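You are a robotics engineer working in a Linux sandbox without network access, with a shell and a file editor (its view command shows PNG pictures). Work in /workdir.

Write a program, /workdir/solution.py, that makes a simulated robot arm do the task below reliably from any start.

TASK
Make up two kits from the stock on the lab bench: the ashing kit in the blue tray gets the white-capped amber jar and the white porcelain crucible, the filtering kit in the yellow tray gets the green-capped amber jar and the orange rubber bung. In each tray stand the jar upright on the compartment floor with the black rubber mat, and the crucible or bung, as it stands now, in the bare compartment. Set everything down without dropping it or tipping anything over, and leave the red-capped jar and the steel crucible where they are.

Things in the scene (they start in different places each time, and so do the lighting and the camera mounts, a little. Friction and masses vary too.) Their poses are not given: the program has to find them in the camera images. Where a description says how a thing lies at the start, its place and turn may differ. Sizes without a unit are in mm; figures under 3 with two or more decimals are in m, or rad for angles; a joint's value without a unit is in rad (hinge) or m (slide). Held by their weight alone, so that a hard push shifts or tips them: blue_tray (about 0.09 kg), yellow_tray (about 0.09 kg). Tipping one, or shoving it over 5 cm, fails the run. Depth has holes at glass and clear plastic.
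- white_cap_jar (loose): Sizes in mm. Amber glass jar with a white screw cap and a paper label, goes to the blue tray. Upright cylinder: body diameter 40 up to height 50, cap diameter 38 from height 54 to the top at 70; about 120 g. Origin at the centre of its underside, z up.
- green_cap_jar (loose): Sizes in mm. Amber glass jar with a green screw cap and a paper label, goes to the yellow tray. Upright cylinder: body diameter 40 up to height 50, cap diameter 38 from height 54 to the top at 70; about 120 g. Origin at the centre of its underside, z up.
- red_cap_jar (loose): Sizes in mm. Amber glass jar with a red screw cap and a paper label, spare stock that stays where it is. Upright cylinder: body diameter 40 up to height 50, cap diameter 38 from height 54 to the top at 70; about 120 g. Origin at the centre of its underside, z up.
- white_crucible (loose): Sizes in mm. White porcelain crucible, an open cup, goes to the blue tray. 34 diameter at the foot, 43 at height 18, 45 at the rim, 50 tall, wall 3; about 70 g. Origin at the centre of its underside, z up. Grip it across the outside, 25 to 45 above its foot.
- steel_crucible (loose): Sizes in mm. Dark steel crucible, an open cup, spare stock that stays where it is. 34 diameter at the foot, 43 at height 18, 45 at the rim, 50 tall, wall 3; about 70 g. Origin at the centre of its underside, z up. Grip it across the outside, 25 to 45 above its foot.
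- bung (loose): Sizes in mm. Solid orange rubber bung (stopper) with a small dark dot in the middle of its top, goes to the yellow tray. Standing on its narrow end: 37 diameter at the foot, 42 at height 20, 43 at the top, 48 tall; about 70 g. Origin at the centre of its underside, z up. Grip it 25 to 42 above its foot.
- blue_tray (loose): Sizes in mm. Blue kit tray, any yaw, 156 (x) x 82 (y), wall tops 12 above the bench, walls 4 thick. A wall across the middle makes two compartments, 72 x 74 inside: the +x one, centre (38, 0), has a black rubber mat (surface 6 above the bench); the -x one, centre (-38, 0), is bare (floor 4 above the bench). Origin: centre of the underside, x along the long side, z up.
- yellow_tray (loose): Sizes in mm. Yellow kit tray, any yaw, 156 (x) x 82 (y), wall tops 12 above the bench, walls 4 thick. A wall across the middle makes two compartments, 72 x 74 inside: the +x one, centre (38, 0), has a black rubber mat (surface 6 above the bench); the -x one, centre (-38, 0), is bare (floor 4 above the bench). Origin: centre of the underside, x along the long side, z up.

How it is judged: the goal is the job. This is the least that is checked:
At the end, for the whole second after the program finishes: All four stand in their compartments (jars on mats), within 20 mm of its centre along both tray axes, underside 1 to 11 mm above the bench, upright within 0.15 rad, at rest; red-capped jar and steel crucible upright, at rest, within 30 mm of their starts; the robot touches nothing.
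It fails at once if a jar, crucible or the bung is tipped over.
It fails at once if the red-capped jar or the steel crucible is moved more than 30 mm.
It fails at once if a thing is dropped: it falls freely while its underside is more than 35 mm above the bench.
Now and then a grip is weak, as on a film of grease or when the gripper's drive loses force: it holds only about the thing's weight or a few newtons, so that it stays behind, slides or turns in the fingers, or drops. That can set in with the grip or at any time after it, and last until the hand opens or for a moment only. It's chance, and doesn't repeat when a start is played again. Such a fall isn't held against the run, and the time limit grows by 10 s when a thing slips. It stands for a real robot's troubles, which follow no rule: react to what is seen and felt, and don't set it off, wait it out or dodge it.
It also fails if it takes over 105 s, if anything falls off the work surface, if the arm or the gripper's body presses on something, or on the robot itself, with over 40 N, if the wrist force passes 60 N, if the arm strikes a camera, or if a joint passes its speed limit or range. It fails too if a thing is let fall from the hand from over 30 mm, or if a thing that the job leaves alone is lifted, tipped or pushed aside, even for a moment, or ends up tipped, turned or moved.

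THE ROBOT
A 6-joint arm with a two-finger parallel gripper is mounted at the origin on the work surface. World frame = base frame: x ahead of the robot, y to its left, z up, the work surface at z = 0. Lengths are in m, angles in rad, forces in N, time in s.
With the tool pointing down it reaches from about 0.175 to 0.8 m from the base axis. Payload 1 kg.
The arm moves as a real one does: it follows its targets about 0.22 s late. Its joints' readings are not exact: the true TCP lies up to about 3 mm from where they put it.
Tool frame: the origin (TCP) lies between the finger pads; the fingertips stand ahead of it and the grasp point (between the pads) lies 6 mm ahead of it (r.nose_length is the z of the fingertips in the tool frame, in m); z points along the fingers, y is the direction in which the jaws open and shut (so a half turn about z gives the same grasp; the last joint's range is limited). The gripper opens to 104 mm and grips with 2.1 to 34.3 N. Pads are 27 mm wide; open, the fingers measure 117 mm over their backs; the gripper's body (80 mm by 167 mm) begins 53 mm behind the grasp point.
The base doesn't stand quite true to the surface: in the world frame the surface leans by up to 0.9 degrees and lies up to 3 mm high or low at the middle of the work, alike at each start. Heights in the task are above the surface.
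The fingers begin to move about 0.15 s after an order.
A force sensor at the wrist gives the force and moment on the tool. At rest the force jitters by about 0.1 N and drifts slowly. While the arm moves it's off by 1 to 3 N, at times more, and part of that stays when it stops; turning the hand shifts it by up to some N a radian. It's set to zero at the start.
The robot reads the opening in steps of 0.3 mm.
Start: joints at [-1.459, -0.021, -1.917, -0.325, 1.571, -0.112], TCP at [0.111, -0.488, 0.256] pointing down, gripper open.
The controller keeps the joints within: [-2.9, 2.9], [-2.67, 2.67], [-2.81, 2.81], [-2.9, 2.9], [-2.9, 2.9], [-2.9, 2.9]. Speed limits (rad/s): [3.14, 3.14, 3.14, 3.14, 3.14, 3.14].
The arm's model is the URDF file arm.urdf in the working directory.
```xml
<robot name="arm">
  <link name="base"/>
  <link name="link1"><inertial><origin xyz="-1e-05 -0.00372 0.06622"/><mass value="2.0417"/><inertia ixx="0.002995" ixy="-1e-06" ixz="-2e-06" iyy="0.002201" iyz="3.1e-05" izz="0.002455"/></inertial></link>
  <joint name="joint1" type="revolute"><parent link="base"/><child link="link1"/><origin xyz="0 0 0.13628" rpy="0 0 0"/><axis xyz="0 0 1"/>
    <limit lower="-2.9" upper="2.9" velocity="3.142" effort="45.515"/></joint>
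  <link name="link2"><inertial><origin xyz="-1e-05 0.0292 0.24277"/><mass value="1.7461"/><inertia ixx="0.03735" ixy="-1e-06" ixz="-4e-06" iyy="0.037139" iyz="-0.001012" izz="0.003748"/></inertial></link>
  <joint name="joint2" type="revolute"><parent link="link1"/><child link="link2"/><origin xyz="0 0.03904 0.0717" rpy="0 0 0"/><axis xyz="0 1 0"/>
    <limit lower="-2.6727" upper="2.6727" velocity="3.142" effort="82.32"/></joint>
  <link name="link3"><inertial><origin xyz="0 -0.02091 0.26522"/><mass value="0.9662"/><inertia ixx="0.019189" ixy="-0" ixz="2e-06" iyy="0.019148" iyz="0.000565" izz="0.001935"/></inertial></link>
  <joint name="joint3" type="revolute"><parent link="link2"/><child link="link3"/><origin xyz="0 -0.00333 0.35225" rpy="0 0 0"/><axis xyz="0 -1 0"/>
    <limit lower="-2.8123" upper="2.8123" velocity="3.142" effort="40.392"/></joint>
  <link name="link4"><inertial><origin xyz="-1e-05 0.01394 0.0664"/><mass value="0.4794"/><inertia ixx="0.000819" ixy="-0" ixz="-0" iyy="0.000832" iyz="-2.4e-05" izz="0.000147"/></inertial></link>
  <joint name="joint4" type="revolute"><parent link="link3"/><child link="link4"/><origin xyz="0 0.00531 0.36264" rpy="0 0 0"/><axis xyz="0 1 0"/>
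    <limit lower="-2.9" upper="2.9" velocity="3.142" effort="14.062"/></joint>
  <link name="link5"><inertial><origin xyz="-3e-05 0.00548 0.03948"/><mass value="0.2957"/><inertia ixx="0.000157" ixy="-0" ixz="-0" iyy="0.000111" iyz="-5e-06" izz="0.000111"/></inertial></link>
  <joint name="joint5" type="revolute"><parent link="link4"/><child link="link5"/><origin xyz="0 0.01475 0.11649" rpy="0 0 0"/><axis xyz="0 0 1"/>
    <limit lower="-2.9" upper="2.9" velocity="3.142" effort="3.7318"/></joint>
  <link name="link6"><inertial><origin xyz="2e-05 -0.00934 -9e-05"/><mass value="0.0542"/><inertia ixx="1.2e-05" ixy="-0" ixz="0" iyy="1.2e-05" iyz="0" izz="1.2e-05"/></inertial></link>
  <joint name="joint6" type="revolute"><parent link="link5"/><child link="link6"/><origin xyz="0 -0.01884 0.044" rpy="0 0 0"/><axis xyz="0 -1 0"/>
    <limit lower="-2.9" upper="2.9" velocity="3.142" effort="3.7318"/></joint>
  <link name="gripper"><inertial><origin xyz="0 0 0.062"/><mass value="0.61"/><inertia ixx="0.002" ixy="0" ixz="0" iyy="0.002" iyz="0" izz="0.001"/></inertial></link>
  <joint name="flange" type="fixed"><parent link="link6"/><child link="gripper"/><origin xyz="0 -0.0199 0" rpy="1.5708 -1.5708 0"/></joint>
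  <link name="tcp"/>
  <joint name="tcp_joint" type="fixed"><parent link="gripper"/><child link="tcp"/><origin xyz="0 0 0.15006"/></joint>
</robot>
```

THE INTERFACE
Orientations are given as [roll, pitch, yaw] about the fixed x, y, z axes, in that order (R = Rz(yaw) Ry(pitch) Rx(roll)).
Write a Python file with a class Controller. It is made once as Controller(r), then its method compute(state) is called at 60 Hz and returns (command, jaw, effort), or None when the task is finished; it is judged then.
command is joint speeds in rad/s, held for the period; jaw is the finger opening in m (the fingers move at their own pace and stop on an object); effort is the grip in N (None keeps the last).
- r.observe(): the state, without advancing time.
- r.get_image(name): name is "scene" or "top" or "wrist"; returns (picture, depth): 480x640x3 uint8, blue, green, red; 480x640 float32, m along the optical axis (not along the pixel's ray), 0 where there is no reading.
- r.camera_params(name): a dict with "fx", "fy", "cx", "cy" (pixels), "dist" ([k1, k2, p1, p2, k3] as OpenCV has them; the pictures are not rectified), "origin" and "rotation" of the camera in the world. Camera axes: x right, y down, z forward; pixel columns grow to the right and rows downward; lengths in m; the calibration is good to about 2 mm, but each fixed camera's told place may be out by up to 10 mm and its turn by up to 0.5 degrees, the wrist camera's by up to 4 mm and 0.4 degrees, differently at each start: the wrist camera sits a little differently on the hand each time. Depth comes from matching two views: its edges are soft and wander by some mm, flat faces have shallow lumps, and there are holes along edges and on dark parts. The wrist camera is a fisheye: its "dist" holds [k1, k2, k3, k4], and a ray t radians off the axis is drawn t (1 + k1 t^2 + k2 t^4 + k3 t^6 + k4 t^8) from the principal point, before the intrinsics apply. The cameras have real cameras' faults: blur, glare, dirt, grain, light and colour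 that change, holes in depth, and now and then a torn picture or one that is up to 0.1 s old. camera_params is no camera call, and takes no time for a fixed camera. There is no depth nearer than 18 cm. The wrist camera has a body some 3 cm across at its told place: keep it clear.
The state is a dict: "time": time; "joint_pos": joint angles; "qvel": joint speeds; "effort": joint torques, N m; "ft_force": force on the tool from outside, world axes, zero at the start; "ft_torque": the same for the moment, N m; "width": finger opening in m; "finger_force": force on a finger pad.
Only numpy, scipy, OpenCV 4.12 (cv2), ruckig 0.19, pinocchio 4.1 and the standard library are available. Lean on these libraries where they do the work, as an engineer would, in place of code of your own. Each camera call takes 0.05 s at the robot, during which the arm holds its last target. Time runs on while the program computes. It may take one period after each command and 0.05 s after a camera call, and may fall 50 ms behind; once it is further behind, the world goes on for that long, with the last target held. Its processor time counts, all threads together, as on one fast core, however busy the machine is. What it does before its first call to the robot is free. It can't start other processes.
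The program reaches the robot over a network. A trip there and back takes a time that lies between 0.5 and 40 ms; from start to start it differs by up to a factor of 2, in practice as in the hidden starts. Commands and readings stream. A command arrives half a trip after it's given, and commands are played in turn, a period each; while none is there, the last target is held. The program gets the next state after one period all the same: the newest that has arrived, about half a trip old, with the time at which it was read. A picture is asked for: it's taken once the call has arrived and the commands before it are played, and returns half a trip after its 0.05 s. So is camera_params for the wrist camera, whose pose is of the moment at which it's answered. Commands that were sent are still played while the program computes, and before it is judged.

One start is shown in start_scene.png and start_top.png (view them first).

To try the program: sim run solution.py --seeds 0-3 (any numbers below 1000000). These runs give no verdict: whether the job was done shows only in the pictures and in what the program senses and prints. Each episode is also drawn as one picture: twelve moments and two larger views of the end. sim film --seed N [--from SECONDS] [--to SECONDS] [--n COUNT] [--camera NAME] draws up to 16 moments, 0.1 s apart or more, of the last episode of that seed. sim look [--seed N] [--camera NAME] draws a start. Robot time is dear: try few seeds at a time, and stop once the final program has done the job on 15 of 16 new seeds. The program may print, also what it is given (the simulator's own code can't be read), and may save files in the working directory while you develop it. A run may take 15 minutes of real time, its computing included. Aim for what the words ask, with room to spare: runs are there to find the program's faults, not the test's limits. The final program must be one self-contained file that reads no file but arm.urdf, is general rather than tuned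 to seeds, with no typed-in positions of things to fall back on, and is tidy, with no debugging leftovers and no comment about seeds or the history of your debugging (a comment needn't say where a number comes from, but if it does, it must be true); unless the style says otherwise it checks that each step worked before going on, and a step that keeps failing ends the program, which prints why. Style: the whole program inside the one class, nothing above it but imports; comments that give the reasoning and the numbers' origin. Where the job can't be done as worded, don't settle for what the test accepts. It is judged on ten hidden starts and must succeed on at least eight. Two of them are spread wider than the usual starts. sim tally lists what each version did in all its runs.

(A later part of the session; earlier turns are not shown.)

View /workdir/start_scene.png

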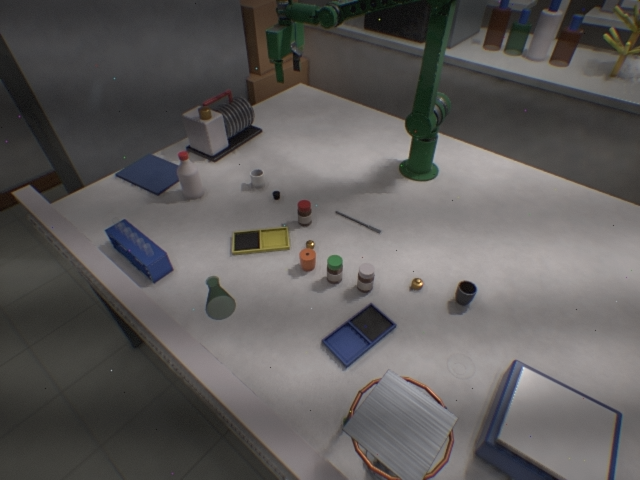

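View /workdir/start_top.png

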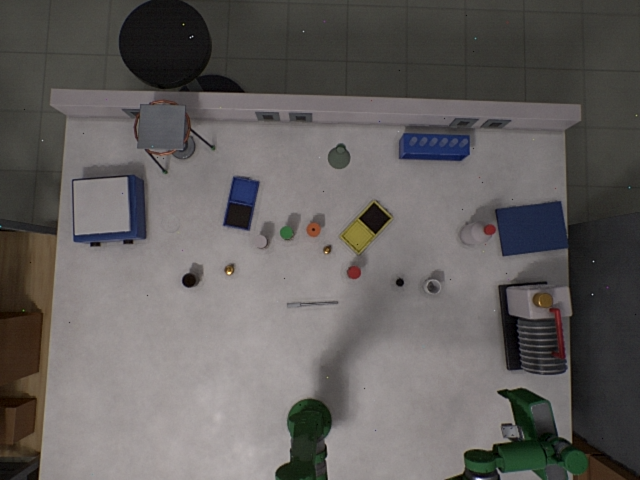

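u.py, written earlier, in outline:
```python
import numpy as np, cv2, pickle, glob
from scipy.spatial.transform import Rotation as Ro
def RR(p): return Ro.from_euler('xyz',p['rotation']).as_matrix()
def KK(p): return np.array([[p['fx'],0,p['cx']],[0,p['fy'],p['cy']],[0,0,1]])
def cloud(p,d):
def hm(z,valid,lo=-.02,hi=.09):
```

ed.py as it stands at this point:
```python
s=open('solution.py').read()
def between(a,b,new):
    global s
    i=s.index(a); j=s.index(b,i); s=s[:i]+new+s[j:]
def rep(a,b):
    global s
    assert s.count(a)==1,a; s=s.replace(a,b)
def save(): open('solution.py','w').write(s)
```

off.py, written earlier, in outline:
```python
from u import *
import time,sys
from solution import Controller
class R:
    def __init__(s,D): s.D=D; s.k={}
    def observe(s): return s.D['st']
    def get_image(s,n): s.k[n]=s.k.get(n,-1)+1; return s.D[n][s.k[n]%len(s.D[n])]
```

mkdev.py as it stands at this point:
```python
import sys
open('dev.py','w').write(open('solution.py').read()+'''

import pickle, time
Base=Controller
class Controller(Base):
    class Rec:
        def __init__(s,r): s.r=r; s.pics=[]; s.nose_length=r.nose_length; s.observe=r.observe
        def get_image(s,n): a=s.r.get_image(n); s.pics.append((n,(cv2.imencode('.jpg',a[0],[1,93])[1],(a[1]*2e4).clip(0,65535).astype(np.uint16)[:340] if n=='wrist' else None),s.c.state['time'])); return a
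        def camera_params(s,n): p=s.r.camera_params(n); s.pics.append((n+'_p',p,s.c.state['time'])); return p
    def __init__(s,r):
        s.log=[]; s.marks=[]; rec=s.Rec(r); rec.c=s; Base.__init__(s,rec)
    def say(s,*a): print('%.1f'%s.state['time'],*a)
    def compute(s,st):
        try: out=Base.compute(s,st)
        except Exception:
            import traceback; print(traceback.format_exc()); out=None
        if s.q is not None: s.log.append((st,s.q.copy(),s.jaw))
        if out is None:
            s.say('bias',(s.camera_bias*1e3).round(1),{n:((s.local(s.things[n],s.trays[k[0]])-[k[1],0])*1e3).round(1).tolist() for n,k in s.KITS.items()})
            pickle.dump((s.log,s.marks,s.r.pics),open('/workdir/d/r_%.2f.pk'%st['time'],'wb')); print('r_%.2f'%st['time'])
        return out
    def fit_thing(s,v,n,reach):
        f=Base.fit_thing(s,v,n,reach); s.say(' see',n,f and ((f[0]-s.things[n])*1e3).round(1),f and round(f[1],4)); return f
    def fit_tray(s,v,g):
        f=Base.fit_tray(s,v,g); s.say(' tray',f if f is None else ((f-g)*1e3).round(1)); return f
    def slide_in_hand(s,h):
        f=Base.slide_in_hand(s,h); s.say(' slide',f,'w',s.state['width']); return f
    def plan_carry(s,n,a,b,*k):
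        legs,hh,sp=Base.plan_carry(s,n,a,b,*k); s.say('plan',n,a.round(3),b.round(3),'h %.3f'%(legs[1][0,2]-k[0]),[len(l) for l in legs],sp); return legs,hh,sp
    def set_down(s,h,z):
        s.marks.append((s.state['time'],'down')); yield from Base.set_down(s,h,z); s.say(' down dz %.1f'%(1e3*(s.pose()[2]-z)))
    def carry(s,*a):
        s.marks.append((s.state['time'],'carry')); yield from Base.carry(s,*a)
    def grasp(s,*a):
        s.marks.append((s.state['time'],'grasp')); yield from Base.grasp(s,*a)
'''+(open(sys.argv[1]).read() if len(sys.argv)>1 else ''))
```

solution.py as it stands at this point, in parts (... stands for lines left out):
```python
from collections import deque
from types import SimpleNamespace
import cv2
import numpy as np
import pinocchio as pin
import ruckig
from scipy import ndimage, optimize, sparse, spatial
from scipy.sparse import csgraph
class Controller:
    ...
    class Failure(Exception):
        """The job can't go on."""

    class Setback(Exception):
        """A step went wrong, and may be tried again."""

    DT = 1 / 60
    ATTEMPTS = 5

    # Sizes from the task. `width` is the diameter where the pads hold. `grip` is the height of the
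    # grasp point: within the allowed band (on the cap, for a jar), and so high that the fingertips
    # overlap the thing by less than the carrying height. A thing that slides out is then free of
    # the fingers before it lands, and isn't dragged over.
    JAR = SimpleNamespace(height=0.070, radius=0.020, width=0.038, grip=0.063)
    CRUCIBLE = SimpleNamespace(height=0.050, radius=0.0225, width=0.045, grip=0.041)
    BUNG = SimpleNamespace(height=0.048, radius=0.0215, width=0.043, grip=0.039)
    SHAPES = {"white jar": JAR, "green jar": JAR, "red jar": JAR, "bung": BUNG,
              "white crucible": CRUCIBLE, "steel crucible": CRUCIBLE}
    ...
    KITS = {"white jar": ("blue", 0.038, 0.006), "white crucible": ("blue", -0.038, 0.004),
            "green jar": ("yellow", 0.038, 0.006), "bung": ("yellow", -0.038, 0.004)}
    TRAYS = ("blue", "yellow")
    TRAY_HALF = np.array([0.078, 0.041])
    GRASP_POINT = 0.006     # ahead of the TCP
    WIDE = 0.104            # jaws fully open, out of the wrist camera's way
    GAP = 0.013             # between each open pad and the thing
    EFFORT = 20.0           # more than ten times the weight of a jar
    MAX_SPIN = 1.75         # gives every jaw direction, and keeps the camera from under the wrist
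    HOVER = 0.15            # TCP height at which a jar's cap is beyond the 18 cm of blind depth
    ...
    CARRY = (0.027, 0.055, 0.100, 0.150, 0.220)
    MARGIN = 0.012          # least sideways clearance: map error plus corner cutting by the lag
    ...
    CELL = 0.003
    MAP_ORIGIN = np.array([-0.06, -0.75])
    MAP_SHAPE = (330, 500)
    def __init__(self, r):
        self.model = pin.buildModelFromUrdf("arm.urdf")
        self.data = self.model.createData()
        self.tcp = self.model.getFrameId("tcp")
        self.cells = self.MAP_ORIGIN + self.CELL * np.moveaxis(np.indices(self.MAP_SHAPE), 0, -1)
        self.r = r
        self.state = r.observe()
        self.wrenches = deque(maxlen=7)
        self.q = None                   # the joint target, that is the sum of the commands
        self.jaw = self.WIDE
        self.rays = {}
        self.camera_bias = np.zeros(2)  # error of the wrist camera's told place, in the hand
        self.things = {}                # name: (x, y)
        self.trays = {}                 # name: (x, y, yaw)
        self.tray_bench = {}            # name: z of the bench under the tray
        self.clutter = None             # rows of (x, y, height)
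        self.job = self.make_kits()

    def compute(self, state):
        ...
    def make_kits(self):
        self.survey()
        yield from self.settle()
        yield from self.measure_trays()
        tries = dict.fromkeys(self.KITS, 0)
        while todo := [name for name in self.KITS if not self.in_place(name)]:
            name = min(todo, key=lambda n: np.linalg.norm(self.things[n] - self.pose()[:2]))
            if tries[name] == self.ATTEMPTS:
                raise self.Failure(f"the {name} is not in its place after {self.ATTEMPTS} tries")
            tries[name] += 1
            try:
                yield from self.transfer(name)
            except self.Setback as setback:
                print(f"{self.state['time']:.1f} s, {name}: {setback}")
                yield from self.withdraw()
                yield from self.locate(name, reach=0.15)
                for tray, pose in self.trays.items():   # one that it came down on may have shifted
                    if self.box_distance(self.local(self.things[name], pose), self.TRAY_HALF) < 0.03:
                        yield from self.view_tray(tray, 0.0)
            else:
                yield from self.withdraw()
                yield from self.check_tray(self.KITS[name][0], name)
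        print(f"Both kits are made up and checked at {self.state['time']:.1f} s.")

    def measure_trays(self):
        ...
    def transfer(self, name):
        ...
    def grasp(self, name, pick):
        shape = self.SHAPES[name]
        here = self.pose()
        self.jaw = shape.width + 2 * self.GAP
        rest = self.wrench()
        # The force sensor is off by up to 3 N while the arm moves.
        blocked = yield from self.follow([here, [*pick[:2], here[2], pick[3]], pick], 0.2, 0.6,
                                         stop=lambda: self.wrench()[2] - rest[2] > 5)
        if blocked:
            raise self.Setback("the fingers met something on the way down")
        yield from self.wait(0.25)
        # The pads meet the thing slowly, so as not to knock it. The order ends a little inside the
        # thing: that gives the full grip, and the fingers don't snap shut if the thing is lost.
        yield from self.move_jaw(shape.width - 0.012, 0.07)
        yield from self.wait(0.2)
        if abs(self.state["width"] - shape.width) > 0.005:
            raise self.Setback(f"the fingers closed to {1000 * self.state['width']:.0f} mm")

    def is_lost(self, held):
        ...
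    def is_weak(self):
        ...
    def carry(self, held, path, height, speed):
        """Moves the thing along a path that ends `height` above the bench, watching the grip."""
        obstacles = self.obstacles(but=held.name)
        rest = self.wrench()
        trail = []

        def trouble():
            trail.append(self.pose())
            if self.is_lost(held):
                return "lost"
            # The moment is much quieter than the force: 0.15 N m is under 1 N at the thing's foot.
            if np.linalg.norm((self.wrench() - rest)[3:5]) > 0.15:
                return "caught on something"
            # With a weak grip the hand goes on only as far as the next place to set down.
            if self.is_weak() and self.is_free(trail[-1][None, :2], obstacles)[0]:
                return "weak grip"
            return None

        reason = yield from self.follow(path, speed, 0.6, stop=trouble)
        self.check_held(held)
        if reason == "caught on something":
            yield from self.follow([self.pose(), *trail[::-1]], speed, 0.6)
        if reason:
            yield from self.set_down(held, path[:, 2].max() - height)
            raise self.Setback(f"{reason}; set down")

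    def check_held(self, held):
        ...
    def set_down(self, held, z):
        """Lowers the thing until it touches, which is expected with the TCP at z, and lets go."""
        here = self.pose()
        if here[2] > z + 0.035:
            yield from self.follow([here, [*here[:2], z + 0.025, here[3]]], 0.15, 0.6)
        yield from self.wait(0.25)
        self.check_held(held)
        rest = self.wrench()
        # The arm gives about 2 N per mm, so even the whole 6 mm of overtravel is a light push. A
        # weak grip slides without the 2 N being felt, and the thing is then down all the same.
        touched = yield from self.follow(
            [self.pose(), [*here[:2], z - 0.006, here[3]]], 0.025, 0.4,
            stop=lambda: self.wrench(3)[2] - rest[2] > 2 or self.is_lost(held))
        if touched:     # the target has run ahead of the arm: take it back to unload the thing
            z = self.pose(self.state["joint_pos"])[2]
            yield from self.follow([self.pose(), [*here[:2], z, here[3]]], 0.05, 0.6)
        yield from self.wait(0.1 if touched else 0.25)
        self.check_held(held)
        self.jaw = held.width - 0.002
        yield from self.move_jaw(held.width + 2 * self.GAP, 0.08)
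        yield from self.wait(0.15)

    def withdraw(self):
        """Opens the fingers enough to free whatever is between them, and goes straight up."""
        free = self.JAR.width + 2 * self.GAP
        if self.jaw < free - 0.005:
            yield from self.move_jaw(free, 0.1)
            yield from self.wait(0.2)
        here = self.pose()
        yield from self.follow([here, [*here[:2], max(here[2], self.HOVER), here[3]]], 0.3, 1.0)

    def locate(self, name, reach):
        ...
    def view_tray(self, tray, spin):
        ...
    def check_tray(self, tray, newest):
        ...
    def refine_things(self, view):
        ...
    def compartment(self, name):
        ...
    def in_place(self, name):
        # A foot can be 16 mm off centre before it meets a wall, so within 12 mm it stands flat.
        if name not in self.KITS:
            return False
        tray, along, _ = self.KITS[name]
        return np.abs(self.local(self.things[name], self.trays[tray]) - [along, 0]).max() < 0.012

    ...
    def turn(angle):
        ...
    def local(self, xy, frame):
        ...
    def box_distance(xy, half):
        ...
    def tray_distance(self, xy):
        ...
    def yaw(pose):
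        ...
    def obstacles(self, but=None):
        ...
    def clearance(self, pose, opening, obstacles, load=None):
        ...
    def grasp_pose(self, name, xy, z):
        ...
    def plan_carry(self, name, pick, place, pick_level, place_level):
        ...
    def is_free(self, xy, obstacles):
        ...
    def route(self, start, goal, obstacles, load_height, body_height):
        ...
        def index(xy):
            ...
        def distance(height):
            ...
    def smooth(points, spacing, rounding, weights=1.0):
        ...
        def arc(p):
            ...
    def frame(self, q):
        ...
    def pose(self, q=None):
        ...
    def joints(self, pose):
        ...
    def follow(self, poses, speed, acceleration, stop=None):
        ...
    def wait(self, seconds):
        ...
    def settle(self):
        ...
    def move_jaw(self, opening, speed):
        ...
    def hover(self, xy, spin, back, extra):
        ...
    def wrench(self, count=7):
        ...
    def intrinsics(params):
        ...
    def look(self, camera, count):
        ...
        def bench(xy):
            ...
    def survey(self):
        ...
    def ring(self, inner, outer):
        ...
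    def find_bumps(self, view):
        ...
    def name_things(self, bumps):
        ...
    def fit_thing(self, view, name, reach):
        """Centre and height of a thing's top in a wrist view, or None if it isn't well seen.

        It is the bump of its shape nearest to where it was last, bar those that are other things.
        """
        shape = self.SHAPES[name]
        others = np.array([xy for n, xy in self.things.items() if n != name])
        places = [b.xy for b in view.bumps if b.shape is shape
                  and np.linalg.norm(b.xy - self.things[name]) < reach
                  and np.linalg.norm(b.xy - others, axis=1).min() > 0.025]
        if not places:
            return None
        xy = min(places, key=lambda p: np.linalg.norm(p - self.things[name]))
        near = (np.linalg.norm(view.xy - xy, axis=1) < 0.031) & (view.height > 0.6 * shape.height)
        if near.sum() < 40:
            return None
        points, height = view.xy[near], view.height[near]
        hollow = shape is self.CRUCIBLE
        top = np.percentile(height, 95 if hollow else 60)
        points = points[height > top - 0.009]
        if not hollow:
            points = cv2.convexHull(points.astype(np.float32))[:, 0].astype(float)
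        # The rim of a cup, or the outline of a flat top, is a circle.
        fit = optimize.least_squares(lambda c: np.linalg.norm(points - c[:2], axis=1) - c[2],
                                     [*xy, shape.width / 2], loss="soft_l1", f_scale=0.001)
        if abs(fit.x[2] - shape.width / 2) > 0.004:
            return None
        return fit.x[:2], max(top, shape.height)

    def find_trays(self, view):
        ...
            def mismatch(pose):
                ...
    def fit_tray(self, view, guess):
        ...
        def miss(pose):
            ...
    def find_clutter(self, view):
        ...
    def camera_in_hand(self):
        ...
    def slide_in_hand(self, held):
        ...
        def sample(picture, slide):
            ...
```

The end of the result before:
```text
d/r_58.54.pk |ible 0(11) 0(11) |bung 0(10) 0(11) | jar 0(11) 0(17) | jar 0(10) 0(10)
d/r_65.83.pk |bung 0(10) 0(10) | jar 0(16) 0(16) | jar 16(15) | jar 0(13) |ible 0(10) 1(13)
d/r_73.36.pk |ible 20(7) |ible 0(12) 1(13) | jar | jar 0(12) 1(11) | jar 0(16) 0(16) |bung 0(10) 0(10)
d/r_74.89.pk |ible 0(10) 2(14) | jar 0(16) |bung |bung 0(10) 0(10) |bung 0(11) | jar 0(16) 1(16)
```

```bash
cd /workdir; rm d/r_*; cat > inj.py <<'E'

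Dev=Controller
class Controller(Dev):
    done=None; until=-1; cur=None; n=0
    def carry(s,held,path,*a):
        s.cur=held,path; 
        try: yield from Dev.carry(s,held,path,*a)
        finally: s.cur=None
    def compute(s,st):
        out=Dev.compute(s,st)
        if s.done is None: s.done=[]
        if out and s.cur and len(s.cur[1])>2 and s.cur[0].name not in s.done and len(s.done)<3:
            held,path=s.cur; xy=s.pose(st['joint_pos'])[:2]; k=len(s.done)
            if (np.linalg.norm(xy-path[0,:2])>.05 if k==0 else s.tray_distance(xy)<(.032,.020)[k-1] and s.tray_distance(path[-1,:2])<0):
                s.done.append(held.name); s.until=st['time']+.3; s.w=held.width+.002; s.say('INJECT',held.name)
        if out and st['time']<s.until: out=(out[0],s.w,out[2])
        return out
E
sed -i "s/f=Base.fit_thing(s,v,n,reach); s.say/f=Base.fit_thing(s,v,n,reach); reach>.02 and s.say/" mkdev.py; python3 mkdev.py inj.py; sim run dev.py --seeds 20-22
```

```text
seed 20: ran (87.62 s, 4.47 s of it while the program computed)
  peaks (forces smoothed over 0.04 s; joint_speed as a share of its limit): {'wrist_N': 8.29, 'joint_speed': 0.7}
  printed:
    3.9  tray [-4.1  3.5 -7.7]
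    6.7  tray [ 3.6 -0.3 -2.2]
    9.2  tray [5.4 7.8 7.4]
    10.9  see white crucible [-0.8  0.3] 0.05
    10.9 plan white crucible [0.388 0.261 0.052 0.625] [ 0.593 -0.295  0.052  0.   ] h 0.027 [2, 122, 20] 0.18
    13.9  slide 0.0 w 0.04384
    14.7 INJECT white crucible
    15.6 s, white crucible: slipped out of the fingers
    18.0  see white crucible [-10.3  10.8] 0.0502
    19.0  see white crucible [-0.   0.1] 0.05
    19.0 plan white crucible [0.331 0.175 0.052 0.   ] [ 0.593 -0.295  0.052  0.   ] h 0.027 [2, 99, 20] 0.18
    22.1  slide 0.0 w 0.044114
    25.3  slide 0.002 w 0.044114
    28.8  down dz 0.2
    30.5  tray [-0.4  0.3 -0.5]
    30.5  see white crucible [-1.   1.3] 0.0538
    32.2  see bung [-1.8  2.8] 0.048
    32.2 plan bung [ 0.401 -0.261  0.048  0.   ] [0.604 0.29  0.052 0.   ] h 0.027 [2, 110, 25] 0.18
    36.1  down dz -6.0
    36.1 s, bung: weak grip; set down
    37.8  see bung [-0.4 -0.3] 0.0481
    38.5  see bung [ 0.3 -0.1] 0.048
    38.5 plan bung [ 0.4   -0.26   0.048  0.   ] [0.604 0.29  0.052 0.   ] h 0.027 [2, 110, 24] 0.18
    41.6  slide 0.0 w 0.041922
    45.0  slide 0.0 w 0.041922
    45.6 INJECT bung
    47.3 s, bung: slipped out of the fingers
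    49.4  see bung None None
    50.5  see bung None None
    51.6  see bung None None
    52.6  see bung [-2.8 13. ] 0.048
    54.0  tray [-0.   2.3 46.1]
    55.2  see bung None None
    56.3  see bung None None
    57.4  see bung None None
    58.5  see bung [ 0.2 -0.1] 0.048
    58.5 plan bung [0.562 0.226 0.048 0.   ] [0.604 0.294 0.052 0.   ] h 0.027 [2, 24] 0.18
    61.7 s, bung: slipped out of the fingers
    63.9  see bung None None
    64.9  see bung [1.8 1.1] 0.048
    66.1  tray [ 1.3  4.  21.1]
    67.4  see bung [-1.5  2.3] 0.048
    67.4 plan bung [0.562 0.229 0.048 0.   ] [0.605 0.299 0.052 0.   ] h 0.027 [2, 24] 0.18
    69.8 s, bung: the fingers closed to 37 mm
    72.0  see bung None None
    73.1  see bung None None
    74.2  see bung [1.4 1.5] 0.048
    75.5  tray [ 0.   0.  -1.3]
    76.6  see bung None None
    77.7  see bung [-0.4 -0.7] 0.048
    77.7 plan bung [0.563 0.23  0.048 0.   ] [0.605 0.299 0.052 0.   ] h 0.027 [2, 24] 0.18
    80.2 s, bung: the fingers closed to 35 mm
    82.5  see bung None None
    83.5  see bung None None
    84.6  see bung [ 0.6 -0.1] 0.048
    85.9  tray [-0.2  0.   0.7]
    Stopped at 85.9 s: the bung is not in its place after 5 tries
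    85.9 bias [-0.6  1.7] {'white jar': [-259.6, -169.8], 'white crucible': [0.7, 0.1], 'green jar': [-51.7, 291.9], 'bung': [40.0, 70.1]}
    r_85.92
seed 21: ran (57.19 s, 2.89 s of it while the program computed)
  peaks (forces smoothed over 0.04 s; joint_speed as a share of its limit): {'wrist_N': 7.95, 'joint_speed': 0.71}
  printed:
    3.7  tray [-3.7 -8.4 -6.8]
    6.7  tray [ 0.6 -2.6  0.1]
    9.2  tray [ -5.9 -10.   -5.7]
    11.0  see white crucible [-4.4 -7.8] 0.05
    11.0 plan white crucible [0.381 0.282 0.051 0.   ] [0.628 0.257 0.053 0.   ] h 0.027 [2, 51, 42] 0.18
    14.0  slide 0.0 w 0.044662
    14.8 INJECT white crucible
    15.6 s, white crucible: slipped out of the fingers
    17.6  see white crucible [-17.4  11. ] 0.0501
    18.6  see white crucible [-0.2  0.5] 0.05
    18.6 plan white crucible [0.397 0.185 0.05  0.   ] [0.628 0.257 0.053 0.   ] h 0.027 [2, 31, 42] 0.18
    21.6  slide 0.0 w 0.044662
    23.0  slide 0.0 w 0.044662
    27.0  down dz -0.4
    29.1  tray [-0.3 -0.2 -3.4]
    29.1  see white crucible [-1.9 -0.2] 0.054
    30.8  see bung [-5.4 -1.6] 0.0481
    30.8 plan bung [ 0.669 -0.048  0.045  0.   ] [ 0.663 -0.192  0.049  0.   ] h 0.027 [2, 13, 25] 0.18
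    33.8  slide 0.0 w 0.042196
    34.6  slide 0.0 w 0.042196
    35.3 INJECT bung
    36.0 s, bung: slipped out of the fingers
    38.2  see bung None None
    39.2  see bung None None
    40.3  see bung [ -7.7 -15.6] 0.048
    41.7  tray [-5.6 -3.  -3.2]
    43.2  see white jar [-4.5  0.1] 0.0703
    43.2 plan white jar [ 0.448 -0.261  0.071  0.   ] [0.563 0.217 0.077 0.   ] h 0.027 [2, 95, 18] 0.18
    46.1  slide 0.0 w 0.037538
    49.2  slide 0.0 w 0.037538
    49.8 INJECT white jar
    50.4 s, white jar: slipped out of the fingers
    52.5  see white jar None None
    53.5  see white jar None None
    54.6  see white jar None None
    55.7  see white jar None None
    Stopped at 55.7 s: can't find the white jar standing upright
    55.7 bias [1.1 0.7] {'white jar': [1.5, 0.4], 'white crucible': [0.1, -0.5], 'green jar': [246.9, 75.8], 'bung': [9.3, 9.1]}
    r_55.67
seed 22: ran (51.28 s, 2.46 s of it while the program computed)
  peaks (forces smoothed over 0.04 s; joint_speed as a share of its limit): {'wrist_N': 10.05, 'joint_speed': 0.7}
  printed:
    4.0  tray [ 2.  -0.4  1. ]
    6.7  tray [ 2.5  1.8 -2.5]
    9.0  tray [  5.   -0.2 -19.1]
    10.9  see bung [-3.6  2.8] 0.0482
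    10.9 plan bung [0.427 0.027 0.045 0.   ] [0.615 0.074 0.048 0.   ] h 0.027 [2, 23, 23] 0.18
    13.9  slide 0.0 w 0.042196
    14.7 INJECT bung
    15.5 s, bung: slipped out of the fingers
    17.9  see bung [-7.5  7.6] 0.0482
    19.3  see bung [ 0.1 -0.1] 0.0481
    19.3 plan bung [0.503 0.089 0.045 0.   ] [0.615 0.074 0.048 0.   ] h 0.027 [2, 25] 0.18
    23.3  down dz -6.0
    23.3 s, bung: weak grip; set down
    25.0  see bung [ 0.8 -0.1] 0.0482
    25.7  see bung [-0.4  0.3] 0.0482
    25.7 plan bung [0.503 0.089 0.045 0.   ] [0.615 0.074 0.048 0.   ] h 0.027 [2, 25] 0.18
    28.7  slide 0.0 w 0.041922
    32.4  down dz -0.6
    34.3  tray [-0.7  0.3 -3.9]
    34.3  see bung [-1.1 -0.3] 0.0522
    35.8  see white jar [ 0.5 -0. ] 0.0703
    35.8 plan white jar [0.533 0.255 0.07  0.   ] [ 0.706 -0.183  0.072 -0.25 ] h 0.027 [2, 147, 20] 0.18
    38.7  slide 0.0 w 0.037538
    43.1  slide 0.0 w 0.037538
    43.6 INJECT white jar
    44.3 s, white jar: slipped out of the fingers
    46.6  see white jar None None
    47.6  see white jar None None
    48.7  see white jar None None
    49.7  see white jar None None
    Stopped at 49.7 s: can't find the white jar standing upright
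    49.7 bias [-1.2  0.9] {'white jar': [-0.6, 0.7], 'white crucible': [14.0, 233.8], 'green jar': [-430.0, 423.0], 'bung': [-1.4, -1.5]}
    r_49.73
seed 20 drawn, picture: /workdir/pics/film_24_20.png
seed 21 drawn, picture: /workdir/pics/film_24_21.png
seed 22 drawn, picture: /workdir/pics/film_24_22.png
3 run
```

```bash
cd /workdir; cat > v6.py <<'E'
from u import *
import sys
o=[]
for a in sys.argv[1:]:
    n,t0=a.split(':'); log,marks,pics=pickle.load(open(f'd/r_{n}.pk','rb'))
    k=next(k for k,p in enumerate(pics) if p[0]=='wrist_p' and p[2]>float(t0)); p=pics[k][1]; im,d=pics[k-1][1]
    im=cv2.imdecode(im,1); D=np.zeros((480,640)); D[:340]=d/2e4; P=cloud(p,D); sl=np.s_[160:320,240:400]
    o.append(cv2.resize(np.vstack([im[sl],hm(P[...,2],D>0,-.01,.08)[sl]]),None,fx=2.4,fy=2.4))
cv2.imwrite('m.png',np.hstack(o))
E
python3 v6.py 85.92:48.5 85.92:71 55.67:37.5 55.67:52 49.73:46; sim film --seed 22 --from 43.5 --to 45.0 --n 16 --camera wrist
```

View /workdir/m.png

```text
picture: /workdir/pics/part_1_22.png
```

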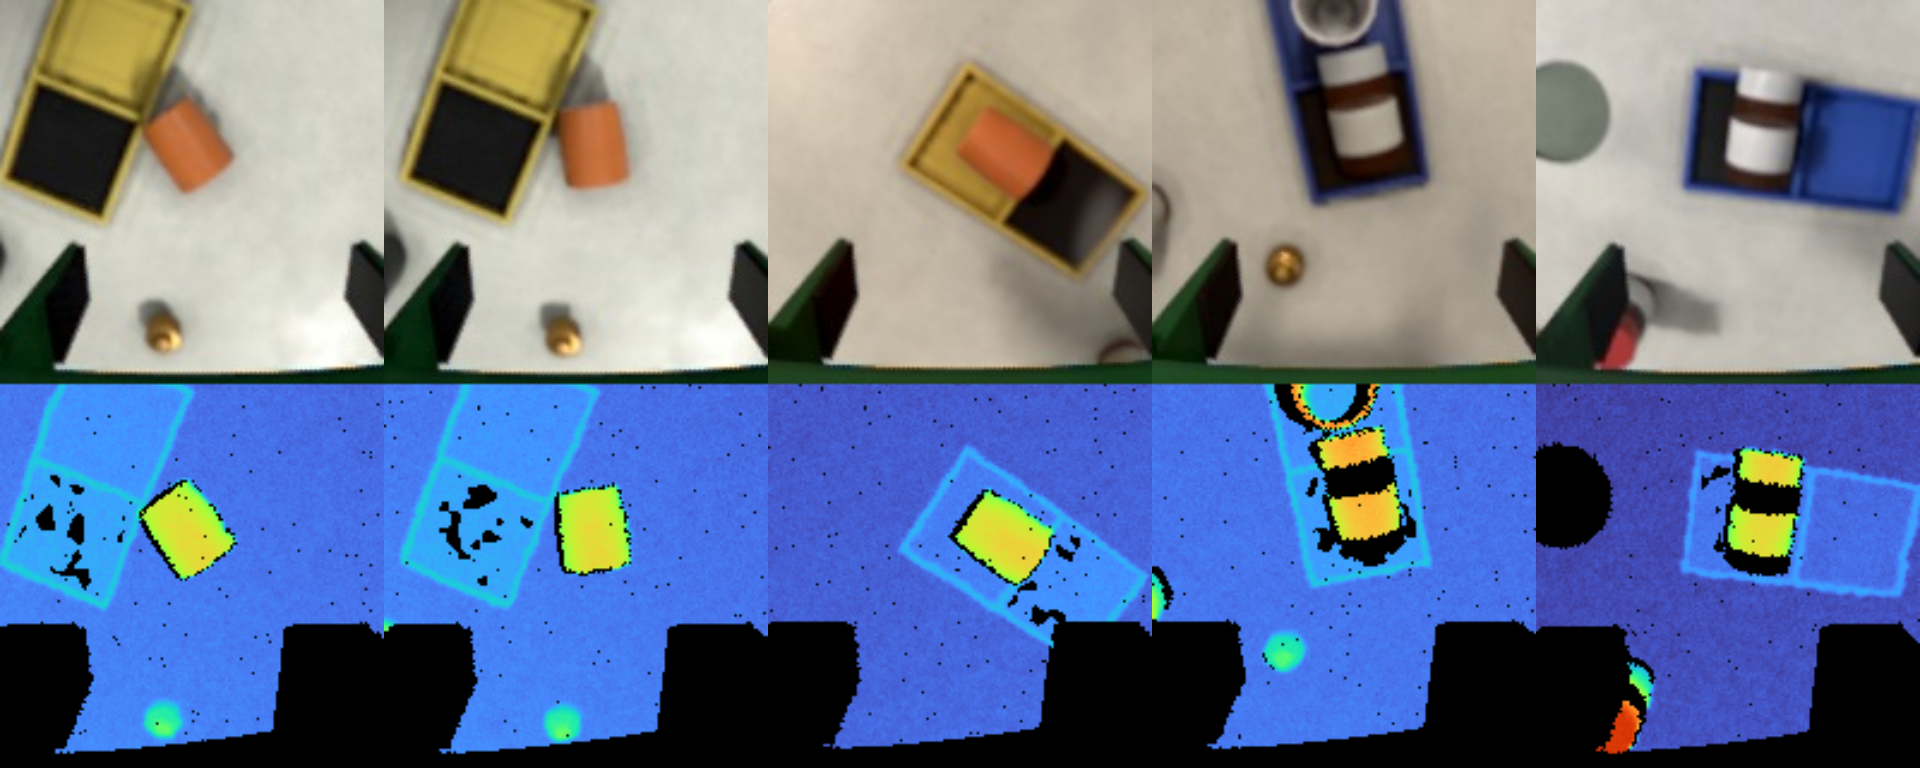

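```bash
cd /workdir; cat > ed4.py <<'E'
from ed import *
rep('''        if not hollow:
            points = cv2.convexHull''','''        if not hollow:
            # A top is flat to within the depth's noise; the flank of a fallen thing is not.
            inner = near & (np.linalg.norm(view.xy - xy, axis=1) < 0.015)
            basis = np.c_[view.xy[inner] - xy, np.ones(inner.sum())]
            plane = np.linalg.lstsq(basis, view.height[inner], rcond=None)[0]
            if inner.sum() < 40 or np.median(np.abs(basis @ plane - view.height[inner])) > 0.0008:
                return None
            points = cv2.convexHull''')
rep('''        # A foot can be 16 mm off centre before it meets a wall, so within 12 mm it stands flat.
        if name not in self.KITS:
''','''        # A foot can be 16 mm off centre before it meets a wall, so within 12 mm it stands flat.
        # That doesn't hold for a thing that fell there: it may lean on a wall with its top central.
        if name not in self.delivered:
''')
rep('''        self.clutter = None ''','''        self.delivered = set()          # things that were last set down in their compartments
        self.clutter = None ''')
rep('''            tries[name] += 1
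''','''            tries[name] += 1
            self.delivered.discard(name)
''')
rep('''            else:
                yield from self.withdraw()
''','''            else:
                self.delivered.add(name)
                yield from self.withdraw()
''')
rep('''            yield from self.set_down(held, path[:, 2].max() - height)
''','''            xy = self.pose()[:2]
            above = min(path[::-1], key=lambda pose: np.linalg.norm(pose[:2] - xy))
            yield from self.set_down(held, above[2] - height)
''')
rep('''0.07)
        yield from self.wait(0.2)''','''0.07)
        yield from self.wait(0.25)''')
rep("ATTEMPTS = 5","ATTEMPTS = 6")
save()
E
python3 ed4.py; cat > v7.py <<'E'
from off import *
import solution,inspect,textwrap
src=textwrap.dedent(inspect.getsource(Controller.fit_thing)).replace("        if inner.sum() < 40","        print(' %s %.2f'%(name[:4],1e3*np.median(np.abs(basis @ plane - view.height[inner]))),end='')\n        if inner.sum() < 40")
ns=dict(vars(solution)); exec(src,ns); Controller.fit_thing=ns['fit_thing']
for f in sorted(glob.glob('d/r_*')):
    log,marks,pics=pickle.load(open(f,'rb')); c=Controller(R({'st':log[0][0]})); c.q=log[0][1]
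    for k,(nm,p,t) in enumerate(pics):
        if nm=='wrist_p' and pics[k-1][0]=='wrist'==pics[k-2][0] and p['origin'][2]>.25:
            L=[]
            for j in (1,2):
                D=np.zeros((480,640),np.float32); D[:340]=pics[k-j][1][1]/2e4; L.append((cv2.imdecode(pics[k-j][1][0],1),D))
            c.r.D.update(wrist=L,wrist_p=p); v=c.look('wrist',2); print('%.0f:'%t,end='')
            for b in v.bumps:
                if np.linalg.norm(b.xy-p['origin'][:2])<.1 and b.shape is not c.CRUCIBLE:
                    n='bung' if b.shape is c.BUNG else 'white jar'; c.things={n:b.xy,'x':np.zeros(2)}; print('' if c.fit_thing(v,n,.02) else 'X',end='')
            print(' | ',end='')
    print('\n')
E
python3 v7.py
```

```text
4: | 7: | 9: | 11: bung 0.36 | 18: bung 0.35 | 19: bung 0.38 | 25: bung 0.36 | 26: bung 0.33 | 34: bung 0.40 | 36: whit 0.33 | 47: | 48: | 49: | 50: | 

4: | 7: | 9: | 11: whit 0.36 | 18: | 19: | 29: | 31: bung 0.38 | 38: bung 1.07X | 39: bung 1.20X | 40: bung 1.10X | 42: bung 1.04X | 43: whit 0.35 | 52: | 54: | 55: | 56: | 

4: | 7: | 9: | 11: | 18: | 19: | 31: | 32: bung 0.39 | 38: bung 0.34 | 38: bung 0.34 | 49: bung 1.08X | 50: bung 1.05X | 52: bung 1.11X | 53: bung 1.06X | 54: bung 1.19X | 55: bung 1.14X | 56: bung 1.11X | 57: bung 1.15X | 58: bung 1.01X | 64: bung 1.10X | 65: bung 1.14X | 66: bung 1.07X | 67: bung 1.16X | 72: bung 1.09X | 73: bung 1.02X | 74: bung 1.08X | 75: bung 1.22X | 77: bung 1.05X | 78: bung 1.06X | 82: bung 0.98X | 84: bung 1.17X | 85: bung 1.23X | 86: bung 1.06X |
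```

```bash
cd /workdir; cat > ed5.py <<'E'
from ed import *
between("            # A top is flat to within","                return None\n            points = cv2",'''            # A top is flat. Fitted with a paraboloid, the flank of a fallen thing of radius R
            # gives a bend of 1 / 4R, about 12 per m.
            inner = near & (np.linalg.norm(view.xy - xy, axis=1) < 0.015)
            offsets = view.xy[inner] - xy
            basis = np.c_[-(offsets ** 2).sum(axis=1), offsets, np.ones(len(offsets))]
            if len(offsets) < 40 or np.linalg.lstsq(basis, view.height[inner], rcond=None)[0][0] > 6:
''')
save()
E
python3 ed5.py; sed -i 's/        if inner.sum() < 40/        if len(offsets) < 40/g; s/1e3\*np.median(np.abs(basis @ plane - view.height\[inner\]))/np.linalg.lstsq(basis, view.height[inner], rcond=None)[0][0]/' v7.py; python3 v7.py
```

```text
4: | 7: | 9: | 11: bung 0.92 | 18: bung 2.21 | 19: bung 0.05 | 25: bung 0.48 | 26: bung 0.22 | 34: bung 1.73 | 36: whit 0.16 | 47: | 48: | 49: | 50: | 

4: | 7: | 9: | 11: whit 2.31 | 18: | 19: | 29: | 31: bung 2.16 | 38: bung 14.20X | 39: bung 15.18X | 40: bung 16.18X | 42: bung 15.61X | 43: whit 1.29 | 52: | 54: | 55: | 56: | 

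4: | 7: | 9: | 11: | 18: | 19: | 31: | 32: bung 0.25 | 38: bung 0.59 | 38: bung 1.07 | 49: bung 15.42X | 50: bung 12.84X | 52: bung 13.50X | 53: bung 15.33X | 54: bung 15.37X | 55: bung 13.96X | 56: bung 14.43X | 57: bung 14.20X | 58: bung 13.88X | 64: bung 13.76X | 65: bung 16.81X | 66: bung 14.70X | 67: bung 14.86X | 72: bung 13.38X | 73: bung 13.03X | 74: bung 16.69X | 75: bung 14.73X | 77: bung 13.90X | 78: bung 15.30X | 82: bung 14.11X | 84: bung 15.44X | 85: bung 14.41X | 86: bung 14.80X |
```

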